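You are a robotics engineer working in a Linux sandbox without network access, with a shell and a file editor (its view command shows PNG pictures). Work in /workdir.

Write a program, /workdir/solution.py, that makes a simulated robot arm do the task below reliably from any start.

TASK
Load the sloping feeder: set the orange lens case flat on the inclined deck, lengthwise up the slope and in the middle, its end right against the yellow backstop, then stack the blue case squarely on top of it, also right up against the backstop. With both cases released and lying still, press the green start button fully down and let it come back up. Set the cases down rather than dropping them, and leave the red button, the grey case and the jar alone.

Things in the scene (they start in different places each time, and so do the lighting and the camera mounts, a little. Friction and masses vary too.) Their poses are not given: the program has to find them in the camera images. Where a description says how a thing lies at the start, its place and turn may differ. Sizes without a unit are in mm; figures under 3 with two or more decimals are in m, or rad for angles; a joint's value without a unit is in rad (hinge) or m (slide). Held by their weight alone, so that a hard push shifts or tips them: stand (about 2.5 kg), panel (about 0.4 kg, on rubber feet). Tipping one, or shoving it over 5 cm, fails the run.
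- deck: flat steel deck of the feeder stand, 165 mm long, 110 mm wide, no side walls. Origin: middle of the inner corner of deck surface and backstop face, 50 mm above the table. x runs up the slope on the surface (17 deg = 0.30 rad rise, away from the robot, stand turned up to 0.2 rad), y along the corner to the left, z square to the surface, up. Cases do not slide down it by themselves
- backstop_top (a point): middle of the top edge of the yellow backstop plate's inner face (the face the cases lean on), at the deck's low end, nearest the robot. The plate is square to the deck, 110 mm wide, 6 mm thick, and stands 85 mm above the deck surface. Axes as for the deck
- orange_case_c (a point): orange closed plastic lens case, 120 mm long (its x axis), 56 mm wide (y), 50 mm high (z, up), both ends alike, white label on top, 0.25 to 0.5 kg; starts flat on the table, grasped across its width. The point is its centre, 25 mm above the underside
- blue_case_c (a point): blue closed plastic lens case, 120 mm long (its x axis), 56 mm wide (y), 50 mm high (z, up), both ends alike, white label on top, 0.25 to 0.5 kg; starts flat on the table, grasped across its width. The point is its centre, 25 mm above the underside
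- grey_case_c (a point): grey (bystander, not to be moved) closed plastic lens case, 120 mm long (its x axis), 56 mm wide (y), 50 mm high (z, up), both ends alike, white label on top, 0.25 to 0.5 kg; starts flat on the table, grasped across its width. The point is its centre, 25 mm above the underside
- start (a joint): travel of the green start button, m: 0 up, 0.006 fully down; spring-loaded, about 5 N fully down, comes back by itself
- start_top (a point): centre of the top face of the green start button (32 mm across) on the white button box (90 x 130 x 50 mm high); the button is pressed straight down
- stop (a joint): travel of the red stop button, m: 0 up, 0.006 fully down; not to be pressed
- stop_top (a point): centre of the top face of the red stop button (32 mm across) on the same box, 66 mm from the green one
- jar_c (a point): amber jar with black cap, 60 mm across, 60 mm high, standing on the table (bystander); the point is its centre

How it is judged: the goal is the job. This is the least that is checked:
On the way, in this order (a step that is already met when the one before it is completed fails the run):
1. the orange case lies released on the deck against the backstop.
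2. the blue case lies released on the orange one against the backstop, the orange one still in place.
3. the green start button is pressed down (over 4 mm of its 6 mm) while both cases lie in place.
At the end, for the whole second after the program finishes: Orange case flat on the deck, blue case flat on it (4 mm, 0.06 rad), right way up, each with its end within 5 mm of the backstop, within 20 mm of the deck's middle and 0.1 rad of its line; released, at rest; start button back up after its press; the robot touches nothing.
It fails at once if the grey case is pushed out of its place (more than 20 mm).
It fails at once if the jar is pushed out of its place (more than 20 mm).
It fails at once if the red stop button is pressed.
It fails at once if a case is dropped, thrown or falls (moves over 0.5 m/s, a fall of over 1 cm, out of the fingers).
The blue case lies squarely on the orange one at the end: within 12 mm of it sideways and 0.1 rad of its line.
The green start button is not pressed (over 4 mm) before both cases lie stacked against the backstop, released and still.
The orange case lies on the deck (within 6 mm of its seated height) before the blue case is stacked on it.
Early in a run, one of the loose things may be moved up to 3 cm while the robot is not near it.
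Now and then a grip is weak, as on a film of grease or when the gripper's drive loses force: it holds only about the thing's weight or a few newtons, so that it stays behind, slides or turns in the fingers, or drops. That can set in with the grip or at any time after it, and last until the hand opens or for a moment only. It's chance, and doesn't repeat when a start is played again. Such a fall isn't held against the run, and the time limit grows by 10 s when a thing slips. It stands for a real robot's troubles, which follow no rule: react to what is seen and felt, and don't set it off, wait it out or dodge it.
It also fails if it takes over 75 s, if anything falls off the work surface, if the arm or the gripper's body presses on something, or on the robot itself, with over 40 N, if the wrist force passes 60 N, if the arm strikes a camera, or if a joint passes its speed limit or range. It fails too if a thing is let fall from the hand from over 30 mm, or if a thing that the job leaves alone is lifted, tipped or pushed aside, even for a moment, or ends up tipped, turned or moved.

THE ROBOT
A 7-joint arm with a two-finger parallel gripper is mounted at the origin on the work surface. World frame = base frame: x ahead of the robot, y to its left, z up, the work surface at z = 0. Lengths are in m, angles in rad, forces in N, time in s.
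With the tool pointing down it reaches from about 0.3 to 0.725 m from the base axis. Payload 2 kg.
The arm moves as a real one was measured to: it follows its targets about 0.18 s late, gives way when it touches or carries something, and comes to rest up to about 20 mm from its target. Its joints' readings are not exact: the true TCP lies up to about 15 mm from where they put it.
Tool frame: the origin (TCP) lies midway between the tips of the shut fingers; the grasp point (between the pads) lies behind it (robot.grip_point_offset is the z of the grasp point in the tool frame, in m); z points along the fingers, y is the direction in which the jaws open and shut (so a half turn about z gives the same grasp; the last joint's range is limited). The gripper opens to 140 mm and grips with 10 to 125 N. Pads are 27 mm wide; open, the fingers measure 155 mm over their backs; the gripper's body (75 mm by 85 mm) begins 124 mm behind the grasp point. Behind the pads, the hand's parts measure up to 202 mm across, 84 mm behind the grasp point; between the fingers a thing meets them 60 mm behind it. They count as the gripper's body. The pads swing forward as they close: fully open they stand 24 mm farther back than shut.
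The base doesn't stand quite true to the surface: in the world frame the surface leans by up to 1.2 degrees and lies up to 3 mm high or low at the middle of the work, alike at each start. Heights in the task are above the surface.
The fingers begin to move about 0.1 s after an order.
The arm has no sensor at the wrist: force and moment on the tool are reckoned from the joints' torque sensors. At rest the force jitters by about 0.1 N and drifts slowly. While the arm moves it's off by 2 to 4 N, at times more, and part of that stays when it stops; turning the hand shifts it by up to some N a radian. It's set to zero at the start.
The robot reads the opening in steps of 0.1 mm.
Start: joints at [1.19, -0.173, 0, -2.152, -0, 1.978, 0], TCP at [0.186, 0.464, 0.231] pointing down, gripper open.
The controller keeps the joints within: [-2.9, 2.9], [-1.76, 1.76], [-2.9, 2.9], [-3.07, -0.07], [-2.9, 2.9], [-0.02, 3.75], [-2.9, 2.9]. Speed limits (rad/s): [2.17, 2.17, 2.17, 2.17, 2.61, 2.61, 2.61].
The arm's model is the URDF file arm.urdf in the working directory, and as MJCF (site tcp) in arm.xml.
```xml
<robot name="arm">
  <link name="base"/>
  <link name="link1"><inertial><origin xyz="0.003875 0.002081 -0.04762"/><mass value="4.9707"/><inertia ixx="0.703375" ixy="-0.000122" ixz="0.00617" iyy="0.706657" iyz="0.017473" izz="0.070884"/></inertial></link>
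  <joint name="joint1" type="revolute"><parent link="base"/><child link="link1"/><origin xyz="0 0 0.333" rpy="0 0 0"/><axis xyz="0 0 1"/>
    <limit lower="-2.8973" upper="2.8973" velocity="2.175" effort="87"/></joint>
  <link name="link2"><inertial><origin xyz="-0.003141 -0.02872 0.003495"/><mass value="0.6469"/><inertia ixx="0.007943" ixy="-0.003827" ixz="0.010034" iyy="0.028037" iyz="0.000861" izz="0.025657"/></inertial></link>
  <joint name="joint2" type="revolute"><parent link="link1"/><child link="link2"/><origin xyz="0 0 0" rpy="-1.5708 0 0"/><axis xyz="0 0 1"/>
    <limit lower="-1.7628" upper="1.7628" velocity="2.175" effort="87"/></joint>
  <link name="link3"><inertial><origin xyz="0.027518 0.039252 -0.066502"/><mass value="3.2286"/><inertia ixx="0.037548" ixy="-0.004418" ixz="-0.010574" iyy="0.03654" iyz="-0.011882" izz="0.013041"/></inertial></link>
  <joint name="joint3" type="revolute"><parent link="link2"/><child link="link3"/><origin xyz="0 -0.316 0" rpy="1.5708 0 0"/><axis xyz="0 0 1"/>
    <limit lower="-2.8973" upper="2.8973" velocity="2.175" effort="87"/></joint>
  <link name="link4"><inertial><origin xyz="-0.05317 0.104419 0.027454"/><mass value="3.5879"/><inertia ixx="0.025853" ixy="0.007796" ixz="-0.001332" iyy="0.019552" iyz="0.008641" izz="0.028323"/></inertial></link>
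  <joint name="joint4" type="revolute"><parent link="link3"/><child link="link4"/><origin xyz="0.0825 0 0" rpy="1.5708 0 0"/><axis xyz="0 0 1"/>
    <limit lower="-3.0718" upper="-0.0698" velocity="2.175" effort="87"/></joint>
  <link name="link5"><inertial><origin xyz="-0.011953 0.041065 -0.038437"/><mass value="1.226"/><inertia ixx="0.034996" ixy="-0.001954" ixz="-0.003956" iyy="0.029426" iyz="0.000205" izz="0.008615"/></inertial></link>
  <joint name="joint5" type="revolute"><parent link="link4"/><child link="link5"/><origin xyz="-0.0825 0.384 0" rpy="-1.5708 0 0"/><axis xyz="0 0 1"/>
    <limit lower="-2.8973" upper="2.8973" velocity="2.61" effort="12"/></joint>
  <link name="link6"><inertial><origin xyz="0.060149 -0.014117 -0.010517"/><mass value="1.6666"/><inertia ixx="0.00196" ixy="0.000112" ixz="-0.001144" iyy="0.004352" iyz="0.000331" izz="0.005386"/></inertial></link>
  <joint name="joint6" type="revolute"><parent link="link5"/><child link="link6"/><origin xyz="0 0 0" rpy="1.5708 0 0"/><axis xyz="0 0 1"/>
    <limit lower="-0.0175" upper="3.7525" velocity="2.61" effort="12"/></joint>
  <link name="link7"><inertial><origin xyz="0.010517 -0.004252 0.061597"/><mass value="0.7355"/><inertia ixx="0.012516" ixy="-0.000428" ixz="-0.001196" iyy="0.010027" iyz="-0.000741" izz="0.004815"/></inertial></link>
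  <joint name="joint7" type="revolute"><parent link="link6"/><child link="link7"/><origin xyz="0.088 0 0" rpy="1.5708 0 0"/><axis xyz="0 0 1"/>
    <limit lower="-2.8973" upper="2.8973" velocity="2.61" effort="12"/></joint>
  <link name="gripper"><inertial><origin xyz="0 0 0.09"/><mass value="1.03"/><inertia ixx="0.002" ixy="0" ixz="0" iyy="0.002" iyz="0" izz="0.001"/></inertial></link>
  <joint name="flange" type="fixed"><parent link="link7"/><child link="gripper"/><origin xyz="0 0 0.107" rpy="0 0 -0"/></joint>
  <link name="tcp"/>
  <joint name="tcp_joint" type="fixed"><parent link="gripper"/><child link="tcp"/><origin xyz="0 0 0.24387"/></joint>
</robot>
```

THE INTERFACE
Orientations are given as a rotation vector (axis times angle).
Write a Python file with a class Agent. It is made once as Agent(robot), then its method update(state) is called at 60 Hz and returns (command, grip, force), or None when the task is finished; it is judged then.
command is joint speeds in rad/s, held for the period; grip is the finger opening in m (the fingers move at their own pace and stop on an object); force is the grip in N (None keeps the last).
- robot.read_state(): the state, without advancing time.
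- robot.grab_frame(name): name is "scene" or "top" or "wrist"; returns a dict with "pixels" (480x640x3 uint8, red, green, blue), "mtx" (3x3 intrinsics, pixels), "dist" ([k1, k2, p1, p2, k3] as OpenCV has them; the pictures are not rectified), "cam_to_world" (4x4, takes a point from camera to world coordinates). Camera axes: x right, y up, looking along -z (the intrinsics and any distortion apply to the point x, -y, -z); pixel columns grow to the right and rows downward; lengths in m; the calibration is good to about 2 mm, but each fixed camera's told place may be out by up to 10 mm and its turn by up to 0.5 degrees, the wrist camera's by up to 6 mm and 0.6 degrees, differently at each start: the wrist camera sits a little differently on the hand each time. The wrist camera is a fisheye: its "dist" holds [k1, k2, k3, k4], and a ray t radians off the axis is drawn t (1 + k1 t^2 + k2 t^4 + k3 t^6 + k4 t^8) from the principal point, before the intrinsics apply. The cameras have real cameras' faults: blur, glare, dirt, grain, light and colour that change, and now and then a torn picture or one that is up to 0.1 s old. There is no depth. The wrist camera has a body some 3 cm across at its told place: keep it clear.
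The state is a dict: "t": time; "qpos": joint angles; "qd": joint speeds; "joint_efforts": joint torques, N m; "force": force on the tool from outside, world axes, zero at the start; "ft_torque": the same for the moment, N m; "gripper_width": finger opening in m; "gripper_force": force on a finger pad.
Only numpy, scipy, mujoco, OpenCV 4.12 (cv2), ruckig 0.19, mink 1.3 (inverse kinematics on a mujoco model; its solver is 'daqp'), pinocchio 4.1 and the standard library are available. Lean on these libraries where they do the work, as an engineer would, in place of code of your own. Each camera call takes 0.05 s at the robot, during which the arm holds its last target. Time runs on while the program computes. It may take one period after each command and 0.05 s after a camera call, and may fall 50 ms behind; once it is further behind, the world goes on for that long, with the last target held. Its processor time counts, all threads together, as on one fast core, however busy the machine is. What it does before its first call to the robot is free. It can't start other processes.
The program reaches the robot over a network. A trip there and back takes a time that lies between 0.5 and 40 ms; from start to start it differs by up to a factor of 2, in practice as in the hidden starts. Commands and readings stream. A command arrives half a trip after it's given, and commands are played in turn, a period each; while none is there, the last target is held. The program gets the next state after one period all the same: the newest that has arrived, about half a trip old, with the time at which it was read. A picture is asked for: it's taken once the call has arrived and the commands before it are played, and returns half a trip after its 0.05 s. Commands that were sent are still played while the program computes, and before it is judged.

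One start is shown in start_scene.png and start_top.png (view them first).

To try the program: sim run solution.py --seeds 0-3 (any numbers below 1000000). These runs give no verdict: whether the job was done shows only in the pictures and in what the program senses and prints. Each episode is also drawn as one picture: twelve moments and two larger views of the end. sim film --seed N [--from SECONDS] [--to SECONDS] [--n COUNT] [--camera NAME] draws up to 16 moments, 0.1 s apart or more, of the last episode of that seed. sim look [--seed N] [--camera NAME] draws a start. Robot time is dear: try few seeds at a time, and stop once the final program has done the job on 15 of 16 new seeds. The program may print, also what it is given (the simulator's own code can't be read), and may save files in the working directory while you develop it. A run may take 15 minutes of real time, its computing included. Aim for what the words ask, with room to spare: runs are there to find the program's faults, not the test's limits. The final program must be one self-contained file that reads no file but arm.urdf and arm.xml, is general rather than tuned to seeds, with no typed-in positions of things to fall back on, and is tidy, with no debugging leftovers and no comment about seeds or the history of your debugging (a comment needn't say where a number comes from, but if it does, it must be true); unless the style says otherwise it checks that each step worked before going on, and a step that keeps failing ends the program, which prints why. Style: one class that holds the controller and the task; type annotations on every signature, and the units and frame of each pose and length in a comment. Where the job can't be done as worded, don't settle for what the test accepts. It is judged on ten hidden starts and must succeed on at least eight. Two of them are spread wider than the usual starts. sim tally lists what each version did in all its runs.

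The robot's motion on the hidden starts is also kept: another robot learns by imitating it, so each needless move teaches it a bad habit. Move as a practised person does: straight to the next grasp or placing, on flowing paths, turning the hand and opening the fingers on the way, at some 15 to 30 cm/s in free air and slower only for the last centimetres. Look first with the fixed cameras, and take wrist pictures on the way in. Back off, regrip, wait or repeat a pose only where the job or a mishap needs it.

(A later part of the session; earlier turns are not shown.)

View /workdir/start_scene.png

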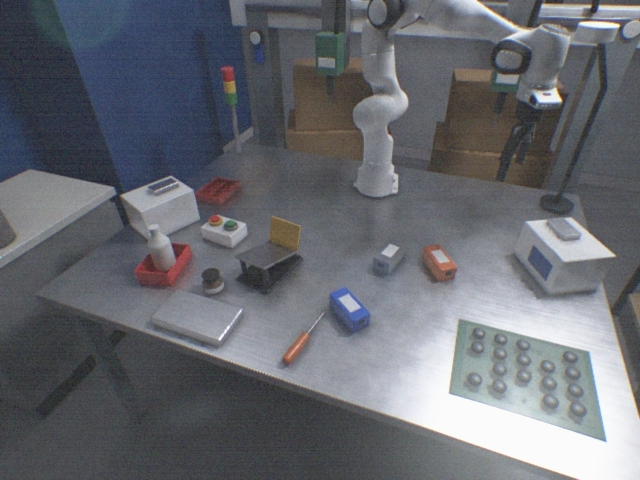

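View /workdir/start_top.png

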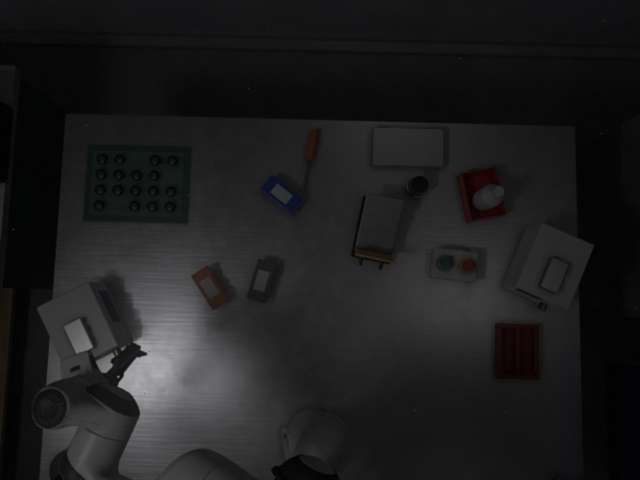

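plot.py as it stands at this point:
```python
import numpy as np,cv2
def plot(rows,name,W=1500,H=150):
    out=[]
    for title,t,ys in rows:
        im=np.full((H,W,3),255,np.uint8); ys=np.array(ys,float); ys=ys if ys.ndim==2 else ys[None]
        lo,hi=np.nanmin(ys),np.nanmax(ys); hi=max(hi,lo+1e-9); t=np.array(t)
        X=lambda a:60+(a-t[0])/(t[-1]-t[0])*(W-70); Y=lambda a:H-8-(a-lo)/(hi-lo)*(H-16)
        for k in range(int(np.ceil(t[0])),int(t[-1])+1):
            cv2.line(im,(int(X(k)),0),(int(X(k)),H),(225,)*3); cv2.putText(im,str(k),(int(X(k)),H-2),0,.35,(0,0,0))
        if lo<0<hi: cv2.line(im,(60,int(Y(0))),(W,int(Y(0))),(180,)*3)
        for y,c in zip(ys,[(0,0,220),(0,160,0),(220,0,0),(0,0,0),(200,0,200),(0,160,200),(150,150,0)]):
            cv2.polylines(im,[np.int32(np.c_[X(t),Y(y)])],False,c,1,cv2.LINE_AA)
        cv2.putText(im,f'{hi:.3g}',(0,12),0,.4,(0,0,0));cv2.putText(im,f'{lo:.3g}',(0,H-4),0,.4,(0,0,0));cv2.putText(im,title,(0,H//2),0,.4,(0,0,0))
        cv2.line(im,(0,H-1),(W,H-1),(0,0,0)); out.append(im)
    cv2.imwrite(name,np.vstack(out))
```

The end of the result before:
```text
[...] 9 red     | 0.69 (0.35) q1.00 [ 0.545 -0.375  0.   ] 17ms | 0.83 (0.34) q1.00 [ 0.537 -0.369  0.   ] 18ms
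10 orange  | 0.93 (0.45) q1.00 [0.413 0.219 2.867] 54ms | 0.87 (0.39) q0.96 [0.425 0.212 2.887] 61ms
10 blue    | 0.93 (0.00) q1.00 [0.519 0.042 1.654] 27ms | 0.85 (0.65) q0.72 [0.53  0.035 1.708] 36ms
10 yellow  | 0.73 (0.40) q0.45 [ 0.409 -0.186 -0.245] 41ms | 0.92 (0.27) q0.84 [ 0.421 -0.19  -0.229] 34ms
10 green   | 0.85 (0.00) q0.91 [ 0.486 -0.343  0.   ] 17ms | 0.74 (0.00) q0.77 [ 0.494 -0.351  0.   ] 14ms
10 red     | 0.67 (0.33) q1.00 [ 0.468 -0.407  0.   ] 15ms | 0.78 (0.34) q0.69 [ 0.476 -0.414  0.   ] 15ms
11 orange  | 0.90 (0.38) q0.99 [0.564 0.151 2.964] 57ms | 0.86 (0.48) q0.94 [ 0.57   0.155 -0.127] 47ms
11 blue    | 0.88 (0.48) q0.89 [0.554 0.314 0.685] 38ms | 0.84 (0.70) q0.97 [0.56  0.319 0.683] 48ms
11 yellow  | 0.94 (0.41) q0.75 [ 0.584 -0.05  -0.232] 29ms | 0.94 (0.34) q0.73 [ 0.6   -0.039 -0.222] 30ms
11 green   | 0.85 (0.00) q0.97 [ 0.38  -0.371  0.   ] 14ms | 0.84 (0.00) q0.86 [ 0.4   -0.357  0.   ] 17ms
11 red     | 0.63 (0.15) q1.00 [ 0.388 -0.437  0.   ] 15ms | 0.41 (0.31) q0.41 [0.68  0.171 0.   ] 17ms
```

```bash
cd /workdir; cat > head.txt <<'E'
"""Loads the sloping feeder with the orange and the blue case, then presses the start button.

The fixed cameras give a first place for each thing, the wrist camera sharpens it on the way
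in, and touch settles the last millimetres. The task is a generator that yields once a period.
"""
from __future__ import annotations

import itertools
from collections import deque
from collections.abc import Callable, Generator
from typing import Any

import cv2
import mink
import mujoco
import numpy as np
import ruckig
from scipy.optimize import least_squares
from scipy.spatial.transform import Rotation

Array = np.ndarray
View = dict[str, Any]
Step = Generator[None, None, Any]

cv2.setNumThreads(1)

E
cat > agent.txt <<'E'


# ---------------------------------------------------------------- the arm
# The hand frame has its origin at the TCP, x as the tool frame has it and z back along the
# fingers. The wrist camera sits on its -x side.
PERIOD = 1 / 60                          # s
TOOL_TO_HAND = np.diag([1.0, -1.0, -1.0, 1.0])
JOINT_SPEED = 0.9 * np.array([2.17, 2.17, 2.17, 2.17, 2.61, 2.61, 2.61])  # rad/s
# A spring-and-damper model of the drives, fitted to recorded motion; used as feed-forward.
JOINT_STIFFNESS = np.array([46.0, 49.0, 42.0, 31.0, 123.0, 40.0, 27.0])   # N m/rad
JOINT_DAMPING = np.array([3.4, 8.1, 2.0, 6.5, 10.3, 1.9, 2.0])            # N m s/rad
JOINT_FRICTION = np.array([0.65, 0.96, 0.68, 0.76, 2.25, 1.36, 0.84])     # N m
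TOOL_STIFFNESS = np.repeat([306.0, 23.0], 3)                              # N/m, N m/rad
TOOL_DAMPING = np.repeat([23.0, 2.75], 3)                                 # N s/m, N m s/rad
LAG = 7                                  # periods by which the arm trails the reference

SPEED = 0.27                             # m/s, level travel
GRIP_FORCE = 70.0                        # N
OPENING = 0.088                          # m, fingers around a case
GRASP_DEPTH = 0.008                      # m, TCP below the case's centre
LOW_THINGS = 0.060                       # m, tallest loose thing above the table
FEEDER_TOP = 0.135                       # m, backstop or first case above the table
CLEARANCE = 0.025                        # m, kept above those in passing
ATTEMPTS = 4
LEVEL = np.eye(4)                        # world axes


class Agent:
    """The arm's controller and the task."""

    def __init__(self, robot: Any) -> None:
        self.robot = robot
        self.model = mujoco.MjModel.from_xml_path("arm.xml")
        self.data = mujoco.MjData(self.model)
        self.ik = mink.Configuration(self.model)
        self.tool_task = mink.FrameTask("tcp", "site", position_cost=1.0, orientation_cost=0.3)
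        self.posture_task = mink.PostureTask(self.model, cost=[0, 0, 0.01, 0, 0, 0, 0], gain=0.02)
        self.posture_task.set_target(np.zeros(7))
        self.limits = [mink.ConfigurationLimit(self.model, min_distance_from_limits=0.08)]

        # The hand's reference: x, y, z (m) and yaw, pitch, roll (rad) in the world frame.
        self.planner = ruckig.Ruckig(6, PERIOD)
        self.plan, self.plan_out = ruckig.InputParameter(6), ruckig.OutputParameter(6)
        self.plan.max_acceleration = [0.7, 0.7, 0.6, 3.0, 1.5, 1.5]
        self.plan.max_jerk = [4.0, 4.0, 3.5, 15.0, 8.0, 8.0]

        self.state = robot.read_state()
        self.clock = self.state["t"] - PERIOD            # s, time the reference has reached
        self.target = np.array(self.state["qpos"])       # rad, the sum of the commands so far
        self.trail = deque([self.target.copy()] * (LAG + 1), maxlen=LAG + 1)  # rad, joint reference
        self.integral, self.friction = np.zeros(7), np.zeros(7)
        self.forces = deque([np.zeros(3)], maxlen=12)    # N, world axes
        self.touching, self.lead = False, 0.0
        self.opening = float(self.state["gripper_width"])  # m
        self.ik.update(self.target)
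        self.plan.current_position = coordinates(self.hand())
        self.move_to(self.reference())

        self.things: dict[str, Array] = {}               # pose by colour, world frame
        self.sightings: dict[str, list[Array]] = {}      # latest wrist poses by colour, world frame
        self.table = 0.0                                 # m, world z of the table
        self.mount = np.eye(4)                           # wrist camera's pose, hand frame
        self.held: str | None = None
        self.in_hand = np.eye(4)                         # held case's pose, hand frame
        self.task = self.run()

    # ------------------------------------------------------------ control
    def update(self, state: dict[str, Any]) -> tuple[Array, float, float] | None:
        """One period: joint speeds (rad/s), finger opening (m) and grip (N), or None at the end."""
        self.state = state
        self.forces.append(np.array(state["force"]))
        try:
            next(self.task)
        except StopIteration:
            return None
        except RuntimeError as reason:
            print(f"Stopped: {reason}")
            return None
        return self.servo(), self.opening, GRIP_FORCE

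    def servo(self) -> Array:
        """Advances the reference to the present; the joint speeds (rad/s) that follow it."""
        periods = int(np.clip(round((self.state["t"] - self.clock) / PERIOD), 1, 6))
        self.clock = self.state["t"]
        for _ in range(periods):
            self.planner.update(self.plan, self.plan_out)
            self.plan_out.pass_to_input(self.plan)
            now = self.reference()
            self.tool_task.set_target(mink.SE3.from_matrix(pose(now[:3], *now[3:]) @ TOOL_TO_HAND))
            speeds = mink.solve_ik(self.ik, [self.tool_task, self.posture_task], PERIOD, "daqp", 1e-6, limits=self.limits)
            self.ik.integrate_inplace(np.clip(speeds, -0.8 * JOINT_SPEED, 0.8 * JOINT_SPEED), PERIOD)
            self.trail.append(self.ik.q.copy())
            stride = self.trail[-1] - self.trail[-2]
            self.friction += (np.sign(stride) - self.friction) * (1.0 - np.exp(-np.abs(stride) / 0.001))
        speed = stride / PERIOD
        acceleration = np.clip((stride - self.trail[-2] + self.trail[-3]) / PERIOD ** 2, -6.0, 6.0)

        self.data.qpos[:] = self.trail[-1]
        mujoco.mj_fwdPosition(self.model, self.data)
        jacobian, inertial = np.zeros((6, 7)), np.zeros(7)
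        mujoco.mj_jacSite(self.model, self.data, jacobian[:3], jacobian[3:], 0)
        mujoco.mj_mulM(self.model, self.data, inertial, acceleration)
        stiffness = np.diag(JOINT_STIFFNESS) + jacobian.T @ (TOOL_STIFFNESS[:, None] * jacobian)
        torque = (inertial + JOINT_FRICTION * self.friction + JOINT_DAMPING * speed
                  + jacobian.T @ (TOOL_DAMPING * (jacobian @ speed)))

        error = self.trail[0] - self.state["qpos"]
        if not self.touching:
            self.integral = np.clip(self.integral + 2.5 * error * periods * PERIOD, -0.08, 0.08)
        wanted = self.trail[-1] + self.lead * speed + np.linalg.solve(stiffness, torque) + 0.4 * error + self.integral
        command = np.clip((np.clip(wanted, *self.model.jnt_range.T) - self.target) / PERIOD, -JOINT_SPEED, JOINT_SPEED)
        self.target = self.target + command * PERIOD
        return command

    def hand(self) -> Array:
        """The hand's pose (m, world frame) by the joint readings."""
        self.data.qpos[:] = self.state["qpos"]
        mujoco.mj_kinematics(self.model, self.data)
        tool = pose(self.data.site_xpos[0])
        tool[:3, :3] = self.data.site_xmat[0].reshape(3, 3)
        return tool @ TOOL_TO_HAND

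    def reference(self) -> Array:
        """The hand's reference coordinates (m and rad, world frame)."""
        return np.array(self.plan.current_position)

    def force(self, periods: int = 3) -> Array:
        """Mean force on the tool (N, world axes) over the last few periods."""
        return np.mean(list(self.forces)[-periods:], axis=0)

    def move_to(self, goal: Array, slant: bool = False) -> None:
        """Heads for hand coordinates (m and rad, world frame). With slant the height changes
        in step with the rest, otherwise at its own pace."""
        way = np.abs(goal - self.reference())[:2] + 0.02
        level = np.maximum(SPEED * way / np.linalg.norm(way), np.minimum(np.abs(self.plan.current_velocity[:2]), SPEED))
        together, alone = ruckig.Synchronization.Time, ruckig.Synchronization.No
        self.plan.control_interface = ruckig.ControlInterface.Position
        self.plan.per_dof_synchronization = [together, together, together if slant else alone] + [together] * 3
        self.plan.max_velocity = [*level, 0.2, 1.2, 0.7, 0.7]
        self.plan.target_position, self.plan.target_velocity = goal, np.zeros(6)

    def glide(self, velocity: Array) -> None:
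        """Moves the hand at a velocity (m/s, world axes) without turning it."""
        self.plan.control_interface = ruckig.ControlInterface.Velocity
        self.plan.per_dof_synchronization = [ruckig.Synchronization.No] * 6
        self.plan.target_velocity = np.r_[velocity, np.zeros(3)]

    def wait(self, seconds: float, until: Callable[[], bool] = lambda: False) -> Step:
        """Lets time pass; whether the condition was met before it ran out."""
        end = self.state["t"] + seconds
        while not until():
            if self.state["t"] >= end:
                return False
            yield
        return True

    def safe_height(self, start: Array, end: Array) -> float:
        """World z (m) of the TCP that clears all things between two places (m, world frame)."""
        path = transform(np.linalg.inv(pose(self.things["yellow"][:3, 3], coordinates(self.things["yellow"])[3])),
                         np.linspace(start[:3], end[:3], 16))
        outside = np.maximum(np.abs(path[:, :2] - (0.06, 0.0)) - (0.10, 0.06), 0.0)
        near_feeder = np.linalg.norm(outside, axis=1).min() < 0.08
        hang = 0.0
        if self.held:
            pitch = max(self.plan.target_position[4], self.reference()[4], key=abs)
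            hang = -transform(pose((0, 0, 0), 0.0, pitch) @ self.in_hand, CASE_SHAPE)[:, 2].min()
        return self.table + (FEEDER_TOP if near_feeder else LOW_THINGS) + CLEARANCE + hang

    def travel(self, aim: Callable[[], Array], watch: Callable[[float], Step]) -> Step:
        """Rises, crosses and comes down to hand coordinates (m and rad, world frame) in one arc.
        On the way, watch is given the level distance left (m); it sharpens the aim and tells
        whether to come down. Returns False if the held case is lost or watch is never content."""
        origin, crossing, content = self.reference(), False, False
        watched, deadline = self.state["t"], self.state["t"] + 7.0
        while self.state["t"] < deadline and not self.lost_case():
            now, goal = self.reference(), aim()
            distance = np.linalg.norm((goal - now)[:2])
            landing = content and distance < 0.04 and abs(goal[3] - now[3]) < 0.2
            ahead = now + (goal - now) * min(1.0, 0.08 / (distance + 1e-6))
            crossing |= landing or (now[2] + 0.15 * self.plan.current_velocity[2]
                                    > self.safe_height(now, ahead) - CLEARANCE)
            target = goal.copy() if crossing else origin.copy()
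            target[2] = goal[2] if landing else max(goal[2] + 0.03, self.safe_height(now, goal))
            self.move_to(target, slant=not landing and target[2] < now[2] - 0.002)
            if landing and np.linalg.norm(self.hand()[:3, 3] - goal[:3]) < 0.004:
                return True
            if self.state["t"] > watched + 0.2 and not (landing and now[2] < goal[2] + 0.008):
                content = yield from watch(distance)
                watched = self.state["t"]
            yield
        self.glide(np.zeros(3))
        return False

    # ------------------------------------------------------------ looking
    def look(self, camera: str) -> Step:
        """Takes a picture. The arm's target stands still meanwhile, so it is sent ahead first."""
        self.lead = 0.025
        yield
        self.lead = 0.0
        frame = self.robot.grab_frame(camera)
        self.state = self.robot.read_state()
        return make_view(frame)

    def resting_poses(self, colour: str, place: Array) -> list[Array]:
        """Ways a thing may stand at a place (m, world frame) at the start."""
        if colour == "yellow":
            return [pose((place[0] + 0.015, place[1], DECK_HEIGHT), yaw, -SLOPE) for yaw in np.linspace(-0.4, 0.4, 5)]
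        if colour == "green":
            return [pose(place)]
        return [pose(place, yaw) for yaw in np.arange(12) * np.pi / 12]

    def survey(self) -> Step:
        """Finds the cases, the feeder and the start button with the fixed cameras."""
        heights = {"orange": CASE[2] / 2, "blue": CASE[2] / 2, "yellow": DECK_HEIGHT + 0.04, "green": BUTTON_HEIGHT}
        for _ in range(ATTEMPTS):
            views = [(yield from self.look("top")), (yield from self.look("scene"))]
            for colour in [colour for colour in heights if colour not in self.things]:
                places: list[Array] = []
                for place in itertools.chain(*(candidates(view, colour, heights[colour]) for view in views)):
                    if all(np.linalg.norm(place - other) > 0.025 for other in places):
                        places.append(place)
                found = [[match(view, colour, self.resting_poses(colour, place), 0.035) for view in views] for place in places]
                best = max(found, key=lambda pair: sum(max(score, 0.5) ** 3 for score, _ in pair), default=[])
                fits = [fit(view, colour, guess, LEVEL, (0.02, 0.02, 0, 0, 0, 0.2 * (colour != "green")))
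                        for view, (score, guess) in zip(views, best) if score > 0.7]
                if fits:
                    self.things[colour] = max(fits, key=lambda result: result[0])[1]
                    self.things[colour][:3, 3] = np.mean([thing[:3, 3] for _, thing in fits], axis=0)
            if len(self.things) == len(heights):
                self.mount = np.linalg.inv(self.hand()) @ (yield from self.look("wrist"))["pose"]
                return
        raise RuntimeError(f"cannot find: {', '.join(colour for colour in heights if colour not in self.things)}")

    def sharpen(self, view: View, colour: str) -> bool:
        """Updates a thing's pose from a wrist picture; whether it was seen well."""
        known, sightings = self.things[colour], self.sightings.setdefault(colour, [])
        turns = (0.0,) if sightings or colour == "green" else (0.0, -0.2, 0.2)
        _, guess = match(view, colour, [pose(known[:3, 3], turn) @ pose(-known[:3, 3]) @ known for turn in turns], 0.06)
        spread = (0.02, 0.02, 0.002, 0, 0, 0) if colour == "green" else (0.02, 0.02, 0.015, 0, 0, 0.2)
        quality, seen = fit(view, colour, guess, LEVEL, spread)
        if quality < 0.5:
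            return False
        sightings[:] = sightings[-2:] + [coordinates(seen)]
        middle = np.median(sightings, axis=0) if len(sightings) == 3 else sightings[-1]
        self.things[colour] = pose(middle[:3], *middle[3:])
        return True

    def sure_of(self, colour: str) -> bool:
        """Whether two of the latest wrist pictures agree on where a thing is."""
        return any(np.linalg.norm(a[:3] - b[:3]) < 0.008 for a, b in itertools.combinations(self.sightings.get(colour, []), 2))

    def check_grip(self, view: View) -> bool:
        """Updates the held case's pose in the hand from a wrist picture; whether it was seen."""
        hand = view["pose"] @ np.linalg.inv(self.mount)
        quality, seen = fit(view, self.held, hand @ self.in_hand, hand, (0.01, 0.005, 0.01, 0, 0.1, 0))
        if quality > 0.45:
            self.in_hand = np.linalg.inv(hand) @ seen
        return quality > 0.45

    def lost_case(self) -> bool:
        """Whether the fingers have closed on nothing where they should hold a case."""
        return self.held is not None and self.state["gripper_width"] < CASE[2] - 0.006

    # ------------------------------------------------------------ the task
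    def pick(self, colour: str) -> Step:
        """Grasps a case across its width; whether it is in the fingers."""
        self.sightings[colour], self.opening = [], OPENING
        case = self.things[colour]
        preferred = (self.reference()[3] + coordinates(self.things["yellow"])[3]) / 2
        if abs(wrap(coordinates(case)[3] - preferred, 2 * np.pi)) > np.pi / 2:
            self.things[colour] = case @ pose((0, 0, 0), np.pi)

        def watch(distance: float) -> Step:
            if distance < 0.20:
                self.sharpen((yield from self.look("wrist")), colour)
            return self.sure_of(colour)

        if not (yield from self.travel(lambda: coordinates(self.things[colour] @ pose((0, 0, -GRASP_DEPTH))), watch)):
            return False
        self.opening = 0.0
        yield from self.wait(1.0, lambda: self.state["gripper_force"] > 0.5 * GRIP_FORCE)
        if abs(self.state["gripper_width"] - CASE[1]) > 0.004:
            return False
        self.held = colour
        self.in_hand = pose(transform(np.linalg.inv(self.hand()), self.things[colour][:3, 3]) * (1, 0, 1))
        return True

    def seat(self, colour: str, gap: float = 0.0, lift: float = 0.0) -> Array:
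        """A case's pose on the feeder (world frame), gap (m) off the backstop and lift (m) above its bed."""
        layer = CASE[2] * (1.5 if colour == "blue" else 0.5)
        return self.things["yellow"] @ pose((CASE[0] / 2 + gap, 0.0, layer + lift))

    def place(self, colour: str) -> Step:
        """Carries the held case to the feeder, sets it down against the backstop and lets go."""
        self.sightings["yellow"] = []

        def watch(distance: float) -> Step:
            view = yield from self.look("wrist")
            self.check_grip(view)
            if distance < 0.20:
                self.sharpen(view, "yellow")
            return self.sure_of("yellow")

        if not (yield from self.travel(lambda: coordinates(self.seat(colour, 0.008, 0.007) @ np.linalg.inv(self.in_hand)), watch)):
            return False
        yield from self.wait(0.1)
        axes, bias, self.touching = self.things["yellow"][:3, :3], self.force(6), True
        against, end = False, self.state["t"] + 4.0
        while self.state["t"] < end:
            push, _, load = (self.force() - bias) @ axes
            against |= push > 2.5
            if against and load > 6.0 and push > 1.5:
                break
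            self.glide(axes @ (np.clip(0.006 * (push - 3.5), -0.02, 0.02), 0.0, np.clip(0.006 * (load - 8.0), -0.025, 0.02) * against))
            yield
        self.glide(np.zeros(3))
        self.opening, self.held = OPENING, None
        yield from self.wait(1.0, lambda: self.state["gripper_width"] > OPENING - 0.015)
        self.touching = False
        self.things[colour] = self.seat(colour)
        self.move_to(self.reference() + (0, 0, 0.1, 0, 0, 0))
        for _ in range(2):
            view = yield from self.look("wrist")
            q1, deck = fit(view, "yellow", self.things["yellow"], LEVEL, (0.01, 0.01, 0.01, 0, 0, 0.1))
            q2, case = fit(view, colour, self.seat(colour), deck, (0.01, 0.01, 0.01, 0, 0.1, 0.1))
            print(colour, q1, q2, coordinates(np.linalg.inv(deck) @ case).round(4))
        return True

    def press(self) -> Step:
        """Presses the start button fully down and comes off it."""
        self.sightings["green"] = []
        yaw = self.reference()[3]
        self.things["green"][2, 3] = self.things["yellow"][2, 3] - DECK_HEIGHT + BUTTON_HEIGHT

        def watch(distance: float) -> Step:
            if distance < 0.15:
                self.opening = 0.0
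                self.sharpen((yield from self.look("wrist")), "green")
            return self.sure_of("green")

        if not (yield from self.travel(lambda: np.r_[self.things["green"][:3, 3] + (0, 0, 0.012), yaw, 0, 0], watch)):
            return False
        yield from self.wait(0.1)
        bias, self.touching = self.force(6), True
        self.glide(np.array([0, 0, -0.025]))
        yield from self.wait(3.0, lambda: (self.force() - bias)[2] > 10.0)
        self.move_to(self.reference() + (0, 0, 0.07, 0, 0, 0))
        yield from self.wait(1.0)
        return True

    def run(self) -> Step:
        """The whole job."""
        yield from self.survey()
        for colour in ("orange", "blue"):
            if not ((yield from self.pick(colour)) and (yield from self.place(colour))):
                raise RuntimeError(colour)
        yield from self.press()
E
cat > devtail.txt <<'E'

import pickle, time, os
_Base = Agent
_fit = fit
_LOG = {'s': [], 'f': [], 'fit': []}
def fit(view, colour, guess, axes, spread):
    r = _fit(view, colour, guess, axes, spread)
    _LOG['fit'].append((len(_LOG['f']) - 1, colour, guess, r[0], r[1], spread)); return r
class _R:
    def __init__(s, r): s.r = r; s.grip_point_offset = r.grip_point_offset
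    def read_state(s): return s.r.read_state()
    def grab_frame(s, n):
        f = s.r.grab_frame(n); _LOG['f'].append((n, f, s.r.read_state())); return f
class Agent(_Base):
    def __init__(s, robot): super().__init__(_R(robot))
    def update(s, st):
        c = time.process_time()
        r = super().update(st)
        _LOG['s'].append(dict(st=s.state, ref=s.reference(), hand=s.hand(), cmd=None if r is None else r[0], op=s.opening, touch=s.touching, cpu=time.process_time() - c, qr=s.trail[0], held=s.held, inhand=s.in_hand.copy(), things={k: v.copy() for k, v in s.things.items()}))
        if r is None:
            _LOG['mount'] = s.mount
            for n in ('scene', 'top'): s.robot.grab_frame(n)
            name = f'/workdir/data/r_{time.time():.3f}.pkl'; print(name)
            pickle.dump(_LOG, open(name, 'wb'))
        return r
E
python - <<'E'
v=open('vis.py').read().split('#VIS\n')[1].split('#ENDVIS')[0].rstrip('\n')+'\n'
open('solution.py','w').write(open('head.txt').read()+v+open('agent.txt').read())
E
rm head.txt agent.txt vis.py; cat solution.py devtail.txt > dev.py; time sim run dev.py --seeds 0-1
```

```text
seed 0: ran (15.27 s, 0.39 s of it while the program computed)
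  peaks (forces smoothed over 0.04 s; joint_speed as a share of its limit): {'wrist_N': 19.92, 'joint_speed': 0.6}
  printed:
    orange 0.59375 0.8541666666666666 [ 0.0625 -0.0012  0.0249  0.0032  0.0047 -0.0015]
    orange 0.75 0.7916666666666666 [ 0.0624 -0.0012  0.0257  0.0083 -0.0523 -0.0011]
    Stopped: blue
    /workdir/data/r_1799222940.136.pkl
seed 1: ran (12.0 s, 0.46 s of it while the program computed)
  peaks (forces smoothed over 0.04 s; joint_speed as a share of its limit): {'wrist_N': 11.4, 'joint_speed': 0.42}
  printed:
    Stopped: orange
    /workdir/data/r_1799222926.457.pkl
seed 0 drawn, picture: /workdir/pics/film_18_0.png
seed 1 drawn, picture: /workdir/pics/film_18_1.png
2 run

real	0m41.920s
user	0m0.030s
sys	0m0.000s
```

```bash
cd /workdir; cat > an.py <<'E'
import pickle,sys,glob
from solution import *
from plot import plot
np.set_printoptions(precision=4,suppress=True,linewidth=170)
def load(k):
    return pickle.load(open(sorted(glob.glob(f'data/r_*{k}*'))[-1],'rb'))
def draw(im,v,c,T,z,col=(255,0,255)):
    for sh in [SHAPES[c]]+[LABEL_SHAPE]*int(shows_label(v,c,T)):
        for p in project(v,transform(T,outline(v,sh,T,40)[0])): cv2.circle(im,np.int32((p+.5)*z),1,col,-1)
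def frames(L,idx,name='pics/f.png',cols=3,crop=np.s_[60:420,90:510],z=1.2):
    ims=[]
    for i in idx:
        n,f,st=L['f'][i];v=make_view(f);im=cv2.resize(f['pixels'],None,fx=z,fy=z,interpolation=cv2.INTER_CUBIC)
        for k,c,g,q,T,sp in L['fit']:
            if k==i: draw(im,v,c,T,z,(255,0,255) if q>.5 else (0,255,0))
        im=im[int(crop[0].start*z):int(crop[0].stop*z),int(crop[1].start*z):int(crop[1].stop*z)].copy()
        cv2.putText(im,f'{i} t{st["t"]:.2f}',(3,14),0,.5,(255,255,0));ims.append(im)
    while len(ims)%cols: ims.append(ims[0]*0)
    cv2.imwrite(name,np.vstack([np.hstack(ims[i:i+cols]) for i in range(0,len(ims),cols)])[...,::-1])
def trace(L,a=0,b=99,name='pics/p.png'):
    S=[s for s in L['s'] if a<=s['st']['t']<=b];t=np.array([s['st']['t'] for s in S]);H=np.array([coordinates(s['hand']) for s in S]);R=np.array([s['ref'] for s in S])
    Rd=np.array([np.interp(t-7/60,t,r) for r in R.T]).T;t2=t+np.arange(len(t))*1e-6;V=np.gradient(H,t2,axis=0)
    plot([('xy',t,[H[:,0],H[:,1]]),('z',t,[H[:,2],R[:,2]]),('ang',t,H[:,3:].T),('v',t,[*V[:,:3].T,np.linalg.norm(V[:,:3],axis=1)]),('err',t,(H-Rd)[:,:3].T),('erra',t,(H-Rd)[:,3:].T),('F',t,np.array([s['st']['force'] for s in S]).T),('w',t,[[s['st']['gripper_width'] for s in S],[s['st']['gripper_force']/1e3 for s in S],[s['touch']*.02 for s in S]]),('cpu',t,[min(s['cpu'],.1) for s in S])],name,H=135)
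def fits(L):
    for k,c,g,q,T,sp in L['fit']:
        n,f,st=L['f'][k];hand=make_view(f)['pose']@np.linalg.inv(L['mount'])
        print(k,f"{st['t']:.2f} {c:6s} {q:.2f}",coordinates(T),coordinates(np.linalg.inv(hand)@T)[[0,1,2,4]] if n=='wrist' else '')
if __name__=='__main__':
    L=load(sys.argv[1]);trace(L);fits(L)
E
python an.py 940.136; python an.py 926.457 | tail -42;python an.py 940.136 >/dev/null
```

View /workdir/pics/p.png

View /workdir/pics/film_18_0.png

```text
1 0.13 orange 0.78 [0.5545 0.0558 0.025  2.3259 0.     0.    ] 
1 0.13 orange 0.97 [0.5444 0.0545 0.025  2.3068 0.     0.    ] 
1 0.13 blue   0.62 [0.3933 0.2693 0.025  1.8634 0.     0.    ] 
1 0.13 blue   0.82 [0.3828 0.2693 0.025  1.8516 0.     0.    ] 
1 0.13 yellow 0.89 [ 0.49   -0.1112  0.05   -0.2033 -0.2967 -0.    ] 
1 0.13 yellow 0.94 [ 0.4816 -0.1141  0.05   -0.2428 -0.2967 -0.    ] 
1 0.13 green  0.98 [ 0.5454 -0.3812  0.066   0.      0.      0.    ] 
1 0.13 green  0.91 [ 0.5366 -0.3824  0.066   0.      0.      0.    ] 
3 2.07 orange 0.35 [ 0.5561  0.0564  0.04   -0.8382  0.      0.    ] [ 0.1615 -0.1472 -0.1003 -0.0027]
4 2.35 orange 0.90 [ 0.5594  0.0519  0.0345 -0.8164  0.      0.    ] [ 0.1293 -0.0521 -0.0874 -0.0011]
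5 2.63 orange 0.91 [ 0.5601  0.0479  0.0328 -0.8116  0.      0.    ] [ 0.0691 -0.0031 -0.0719 -0.0001]
6 2.92 orange 0.93 [ 0.5602  0.0455  0.0299 -0.818   0.      0.    ] [ 0.0309 -0.0005 -0.0621 -0.0007]
7 3.21 orange 0.91 [ 0.5601  0.0465  0.0298 -0.8161  0.      0.    ] [ 0.0145 -0.0019 -0.0264 -0.0012]
8 4.08 orange 0.79 [ 0.5657  0.0496  0.0278 -0.8165 -0.0313  0.0046] [ 0.0011  0.0035  0.0034 -0.0296]
8 4.08 yellow 0.80 [ 0.5005 -0.112   0.0614 -0.1846 -0.2967  0.    ] [ 0.0742 -0.1544  0.0376 -0.2926]
9 4.36 orange 0.82 [ 0.5661  0.0494  0.0538 -0.8163 -0.0324  0.0006] [ 0.0012  0.0036  0.0034 -0.0337]
9 4.36 yellow 0.83 [ 0.5013 -0.1094  0.0645 -0.1875 -0.2967 -0.    ] [ 0.0725 -0.1525  0.0143 -0.2973]
10 4.64 orange 0.81 [ 0.5653  0.0493  0.1067 -0.8163 -0.0364  0.001 ] [ 0.0011  0.0036  0.004  -0.0366]
10 4.64 yellow 0.78 [ 0.501  -0.1114  0.0672 -0.1968 -0.2967  0.    ] [ 0.0741 -0.1534 -0.0354 -0.2963]
11 4.92 orange 0.80 [ 0.5621  0.0441  0.1701 -0.7894 -0.0423  0.0019] [ 0.0011  0.0036  0.0034 -0.0298]
11 4.92 yellow 0.81 [ 0.5    -0.1129  0.0687 -0.202  -0.2967  0.    ] [ 0.0676 -0.1513 -0.0985 -0.2853]
12 5.21 orange 0.83 [ 0.5582 -0.0059  0.1969 -0.6046 -0.1172 -0.003 ] [ 0.0014  0.0036  0.0026 -0.0302]
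12 5.21 yellow 0.61 [ 0.4995 -0.1087  0.0674 -0.2015 -0.2967  0.    ] [ 0.0002 -0.1139 -0.1277 -0.2177]
13 5.49 orange 0.83 [ 0.5549 -0.0824  0.1966 -0.3689 -0.2044  0.0008] [ 0.0011  0.0036  0.0026 -0.0239]
13 5.49 yellow 0.62 [ 0.4964 -0.1184  0.0445 -0.1656 -0.2967  0.    ] [-0.0672 -0.0512 -0.1394 -0.1196]
14 5.78 orange 0.83 [ 0.5539 -0.121   0.1854 -0.2166 -0.2889  0.002 ] [ 0.0014  0.0037  0.0029 -0.0363]
14 5.78 yellow 0.69 [ 0.4937 -0.1207  0.0506 -0.1752 -0.2967  0.    ] [-0.0894 -0.0091 -0.1129 -0.0442]
15 6.06 orange 0.83 [ 0.5523 -0.1236  0.1382 -0.2042 -0.2891  0.001 ] [ 0.001   0.0038  0.0036 -0.029 ]
15 6.06 yellow 0.89 [ 0.5301 -0.1051 -0.123  -0.1915 -0.2967  0.    ] [-0.0908  0.0173 -0.2424 -0.0366]
16 9.97 yellow 0.59 [ 0.4952 -0.1164  0.0533 -0.1701 -0.2967  0.    ] [-0.0559  0.0055 -0.0153 -0.0333]
16 9.97 orange 0.85 [ 0.5467 -0.1265  0.0954 -0.1667 -0.292  -0.0025] [ 0.0058  0.0047  0.0117 -0.0286]
17 10.04 yellow 0.75 [ 0.4943 -0.1158  0.0535 -0.1721 -0.2967  0.    ] [-0.0493  0.0067 -0.0075 -0.0475]
17 10.04 orange 0.79 [ 0.5454 -0.126   0.0963 -0.1633 -0.349  -0.0036] [ 0.0118  0.0058  0.0211 -0.0998]
18 11.59 blue   0.75 [ 0.3987  0.2591  0.0103 -1.2582  0.      0.    ] [-0.1806  0.0847 -0.1202  0.1106]
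19 11.86 blue   0.91 [ 0.3999  0.2551  0.0249 -1.268   0.      0.    ] [-0.114   0.0364 -0.0946  0.0816]
20 12.14 blue   0.89 [ 0.4002  0.2569  0.03   -1.2647  0.      0.    ] [-0.044   0.0014 -0.0748  0.0449]
21 12.43 blue   0.94 [ 0.3989  0.259   0.0266 -1.2589  0.      0.    ] [-0.007  -0.0082 -0.0662  0.0211]
22 12.72 blue   0.93 [ 0.3983  0.2602  0.0266 -1.2595  0.      0.    ] [-0.0046 -0.0053 -0.0267  0.0135]
23 13.48 blue   0.82 [ 0.4017  0.2636  0.0279 -1.2585 -0.0172  0.0017] [-0.0033  0.0036  0.0072 -0.0175]
24 13.77 blue   0.84 [ 0.4019  0.2621  0.0299 -1.2584 -0.0311 -0.0009] [-0.0019  0.0035 -0.0146 -0.0308]
11 4.86 orange 0.80 [ 0.5106 -0.0099  0.1974  1.3515 -0.1126  0.0006] [ 0.0017 -0.0017  0.0007 -0.0051]
11 4.86 yellow 0.56 [ 0.52   -0.1681  0.0592  0.1446 -0.2967  0.    ] [-0.1647 -0.0454 -0.1204 -0.2576]
12 5.14 orange 0.79 [ 0.5233 -0.0451  0.1982  1.0133 -0.1504  0.006 ] [ 0.002  -0.0018 -0.001  -0.0015]
12 5.14 yellow 0.66 [ 0.5203 -0.1704  0.0537  0.1647 -0.2967  0.    ] [-0.1262 -0.0663 -0.1275 -0.201 ]
13 5.42 orange 0.79 [ 0.5403 -0.0845  0.2008  0.6739 -0.2079  0.0008] [ 0.0019 -0.0016  0.0002 -0.0123]
13 5.42 yellow 0.81 [ 0.5242 -0.1709  0.0342  0.1713 -0.2967  0.    ] [-0.0956 -0.0592 -0.1503 -0.1246]
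14 5.71 orange 0.82 [ 0.5555 -0.1196  0.2013  0.3485 -0.2424 -0.0019] [ 0.0016 -0.0017  0.0002 -0.0017]
14 5.71 yellow 0.91 [ 0.5345 -0.1685 -0.0162  0.1917 -0.2967  0.    ] [-0.0856 -0.0401 -0.2024 -0.0585]
15 6.00 orange 0.85 [ 0.5638 -0.1348  0.199   0.1649 -0.2672 -0.0015] [ 0.0018 -0.0017 -0.     -0.0088]
15 6.00 yellow 0.88 [ 0.5531 -0.1716 -0.1189  0.1997 -0.2967  0.    ] [-0.0954 -0.0358 -0.3032 -0.0385]
16 6.28 orange 0.83 [ 0.5761 -0.1595  0.1981  0.1679 -0.2971 -0.0003] [ 0.0019 -0.0018 -0.0001 -0.0127]
16 6.28 yellow 0.84 [ 0.5355 -0.1695 -0.0368  0.1909 -0.2967  0.    ] [-0.104  -0.0047 -0.2138 -0.0123]
17 6.57 orange 0.83 [ 0.5922 -0.1621  0.2052  0.1921 -0.2996 -0.005 ] [ 0.0016 -0.0017  0.0002 -0.0049]
17 6.57 yellow 0.88 [ 0.5916 -0.2087 -0.4492  0.1952 -0.2967  0.    ] [-0.1975 -0.0442 -0.6234 -0.002 ]
18 6.85 orange 0.83 [ 0.592  -0.1558  0.2009  0.1979 -0.2931  0.0013] [ 0.0018 -0.0018 -0.0002 -0.008 ]
18 6.85 yellow 0.55 [ 0.5514 -0.2259 -0.1179  0.2084 -0.2967  0.    ] [-0.1393 -0.0628 -0.2909 -0.0116]
19 7.13 orange 0.85 [ 0.6039 -0.1632  0.2001  0.193  -0.2943  0.0002] [ 0.0015 -0.0016  0.0006 -0.0068]
19 7.13 yellow 0.59 [ 0.5403 -0.1161 -0.3193  0.1835 -0.2967  0.    ] [-0.197   0.0567 -0.4823 -0.0092]
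20 7.42 orange 0.83 [ 0.6071 -0.1885  0.2035  0.1911 -0.2961 -0.0026] [ 0.0016 -0.0018  0.0001 -0.0036]
20 7.42 yellow 0.84 [ 0.6    -0.2932 -0.5948  0.189  -0.2967  0.    ] [-0.2543 -0.1012 -0.7568 -0.0042]
21 7.70 orange 0.82 [ 0.6063 -0.199   0.2001  0.1933 -0.2988 -0.0016] [ 0.0018 -0.0018 -0.     -0.0082]
21 7.70 yellow 0.92 [ 0.6038 -0.2622 -0.6201  0.2103 -0.2967  0.    ] [-0.2472 -0.062  -0.7817 -0.0062]
22 7.98 orange 0.79 [ 0.6066 -0.2109  0.2006  0.1895 -0.3004  0.0016] [ 0.002  -0.0019 -0.0004 -0.0113]
22 7.98 yellow 0.91 [ 0.5981 -0.2326 -0.586   0.1914 -0.2967  0.    ] [-0.2343 -0.0228 -0.7508 -0.0075]
23 8.27 orange 0.82 [ 0.6365 -0.234   0.2023  0.1958 -0.2891  0.0001] [ 0.0013 -0.0017  0.0007  0.0007]
23 8.27 yellow 0.30 [ 0.5302 -0.205  -0.5945  0.3301 -0.2967  0.    ] [-0.3208  0.0474 -0.7347 -0.0094]
24 8.55 orange 0.82 [ 0.6558 -0.25    0.2025  0.1921 -0.2946 -0.0031] [ 0.0015 -0.0016  0.0004 -0.0027]
24 8.55 yellow 0.17 [ 0.5563 -0.209  -0.5943  0.261  -0.2967  0.    ] [-0.3138  0.0599 -0.7366 -0.0057]
25 8.84 orange 0.82 [ 0.6523 -0.2538  0.199   0.1877 -0.295   0.0018] [ 0.0015 -0.0017  0.0004 -0.003 ]
25 8.84 yellow 0.00 [ 0.5545 -0.2106 -0.5948  0.1914 -0.2967  0.    ] [-0.3113  0.0576 -0.7346 -0.0046]
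26 9.11 orange 0.82 [ 0.6566 -0.2491  0.2021  0.1964 -0.3014  0.0001] [ 0.0016 -0.0017  0.0003 -0.0038]
26 9.11 yellow 0.00 [ 0.5502 -0.2117 -0.5948  0.1914 -0.2967  0.    ] [-0.3249  0.0556 -0.733   0.0009]
27 9.39 orange 0.81 [ 0.6564 -0.2494  0.202   0.196  -0.2999 -0.0007] [ 0.0016 -0.0017  0.0003 -0.0033]
27 9.39 yellow 0.17 [ 0.5555 -0.2101 -0.5934  0.2036 -0.2967  0.    ] [-0.3182  0.057  -0.7336 -0.0001]
28 9.68 orange 0.80 [ 0.656  -0.2502  0.2018  0.1934 -0.3    -0.0009] [ 0.0016 -0.0017  0.0003 -0.0044]
28 9.68 yellow 0.19 [ 0.5575 -0.2088 -0.5936  0.2587 -0.2967  0.    ] [-0.3149  0.0585 -0.7348 -0.0018]
29 9.96 orange 0.82 [ 0.6549 -0.2521  0.2017  0.1907 -0.2959 -0.0011] [ 0.0014 -0.0016  0.0005 -0.001 ]
29 9.96 yellow 0.00 [ 0.5466 -0.2122 -0.5948  0.1914 -0.2967  0.    ] [-0.3245  0.0589 -0.7328 -0.0019]
30 10.22 orange 0.81 [ 0.6543 -0.252   0.201   0.1902 -0.2938 -0.0001] [ 0.0014 -0.0017  0.0005 -0.0004]
30 10.22 yellow 0.00 [ 0.5505 -0.2114 -0.5948  0.1914 -0.2967  0.    ] [-0.319   0.0579 -0.7339 -0.0033]
31 10.49 orange 0.79 [ 0.6518 -0.2523  0.1978  0.1865 -0.2901  0.0033] [ 0.0014 -0.0016  0.0005 -0.0005]
31 10.49 yellow 0.23 [ 0.5629 -0.2083 -0.5926  0.2103 -0.2967  0.    ] [-0.3001  0.0556 -0.7346 -0.0072]
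```

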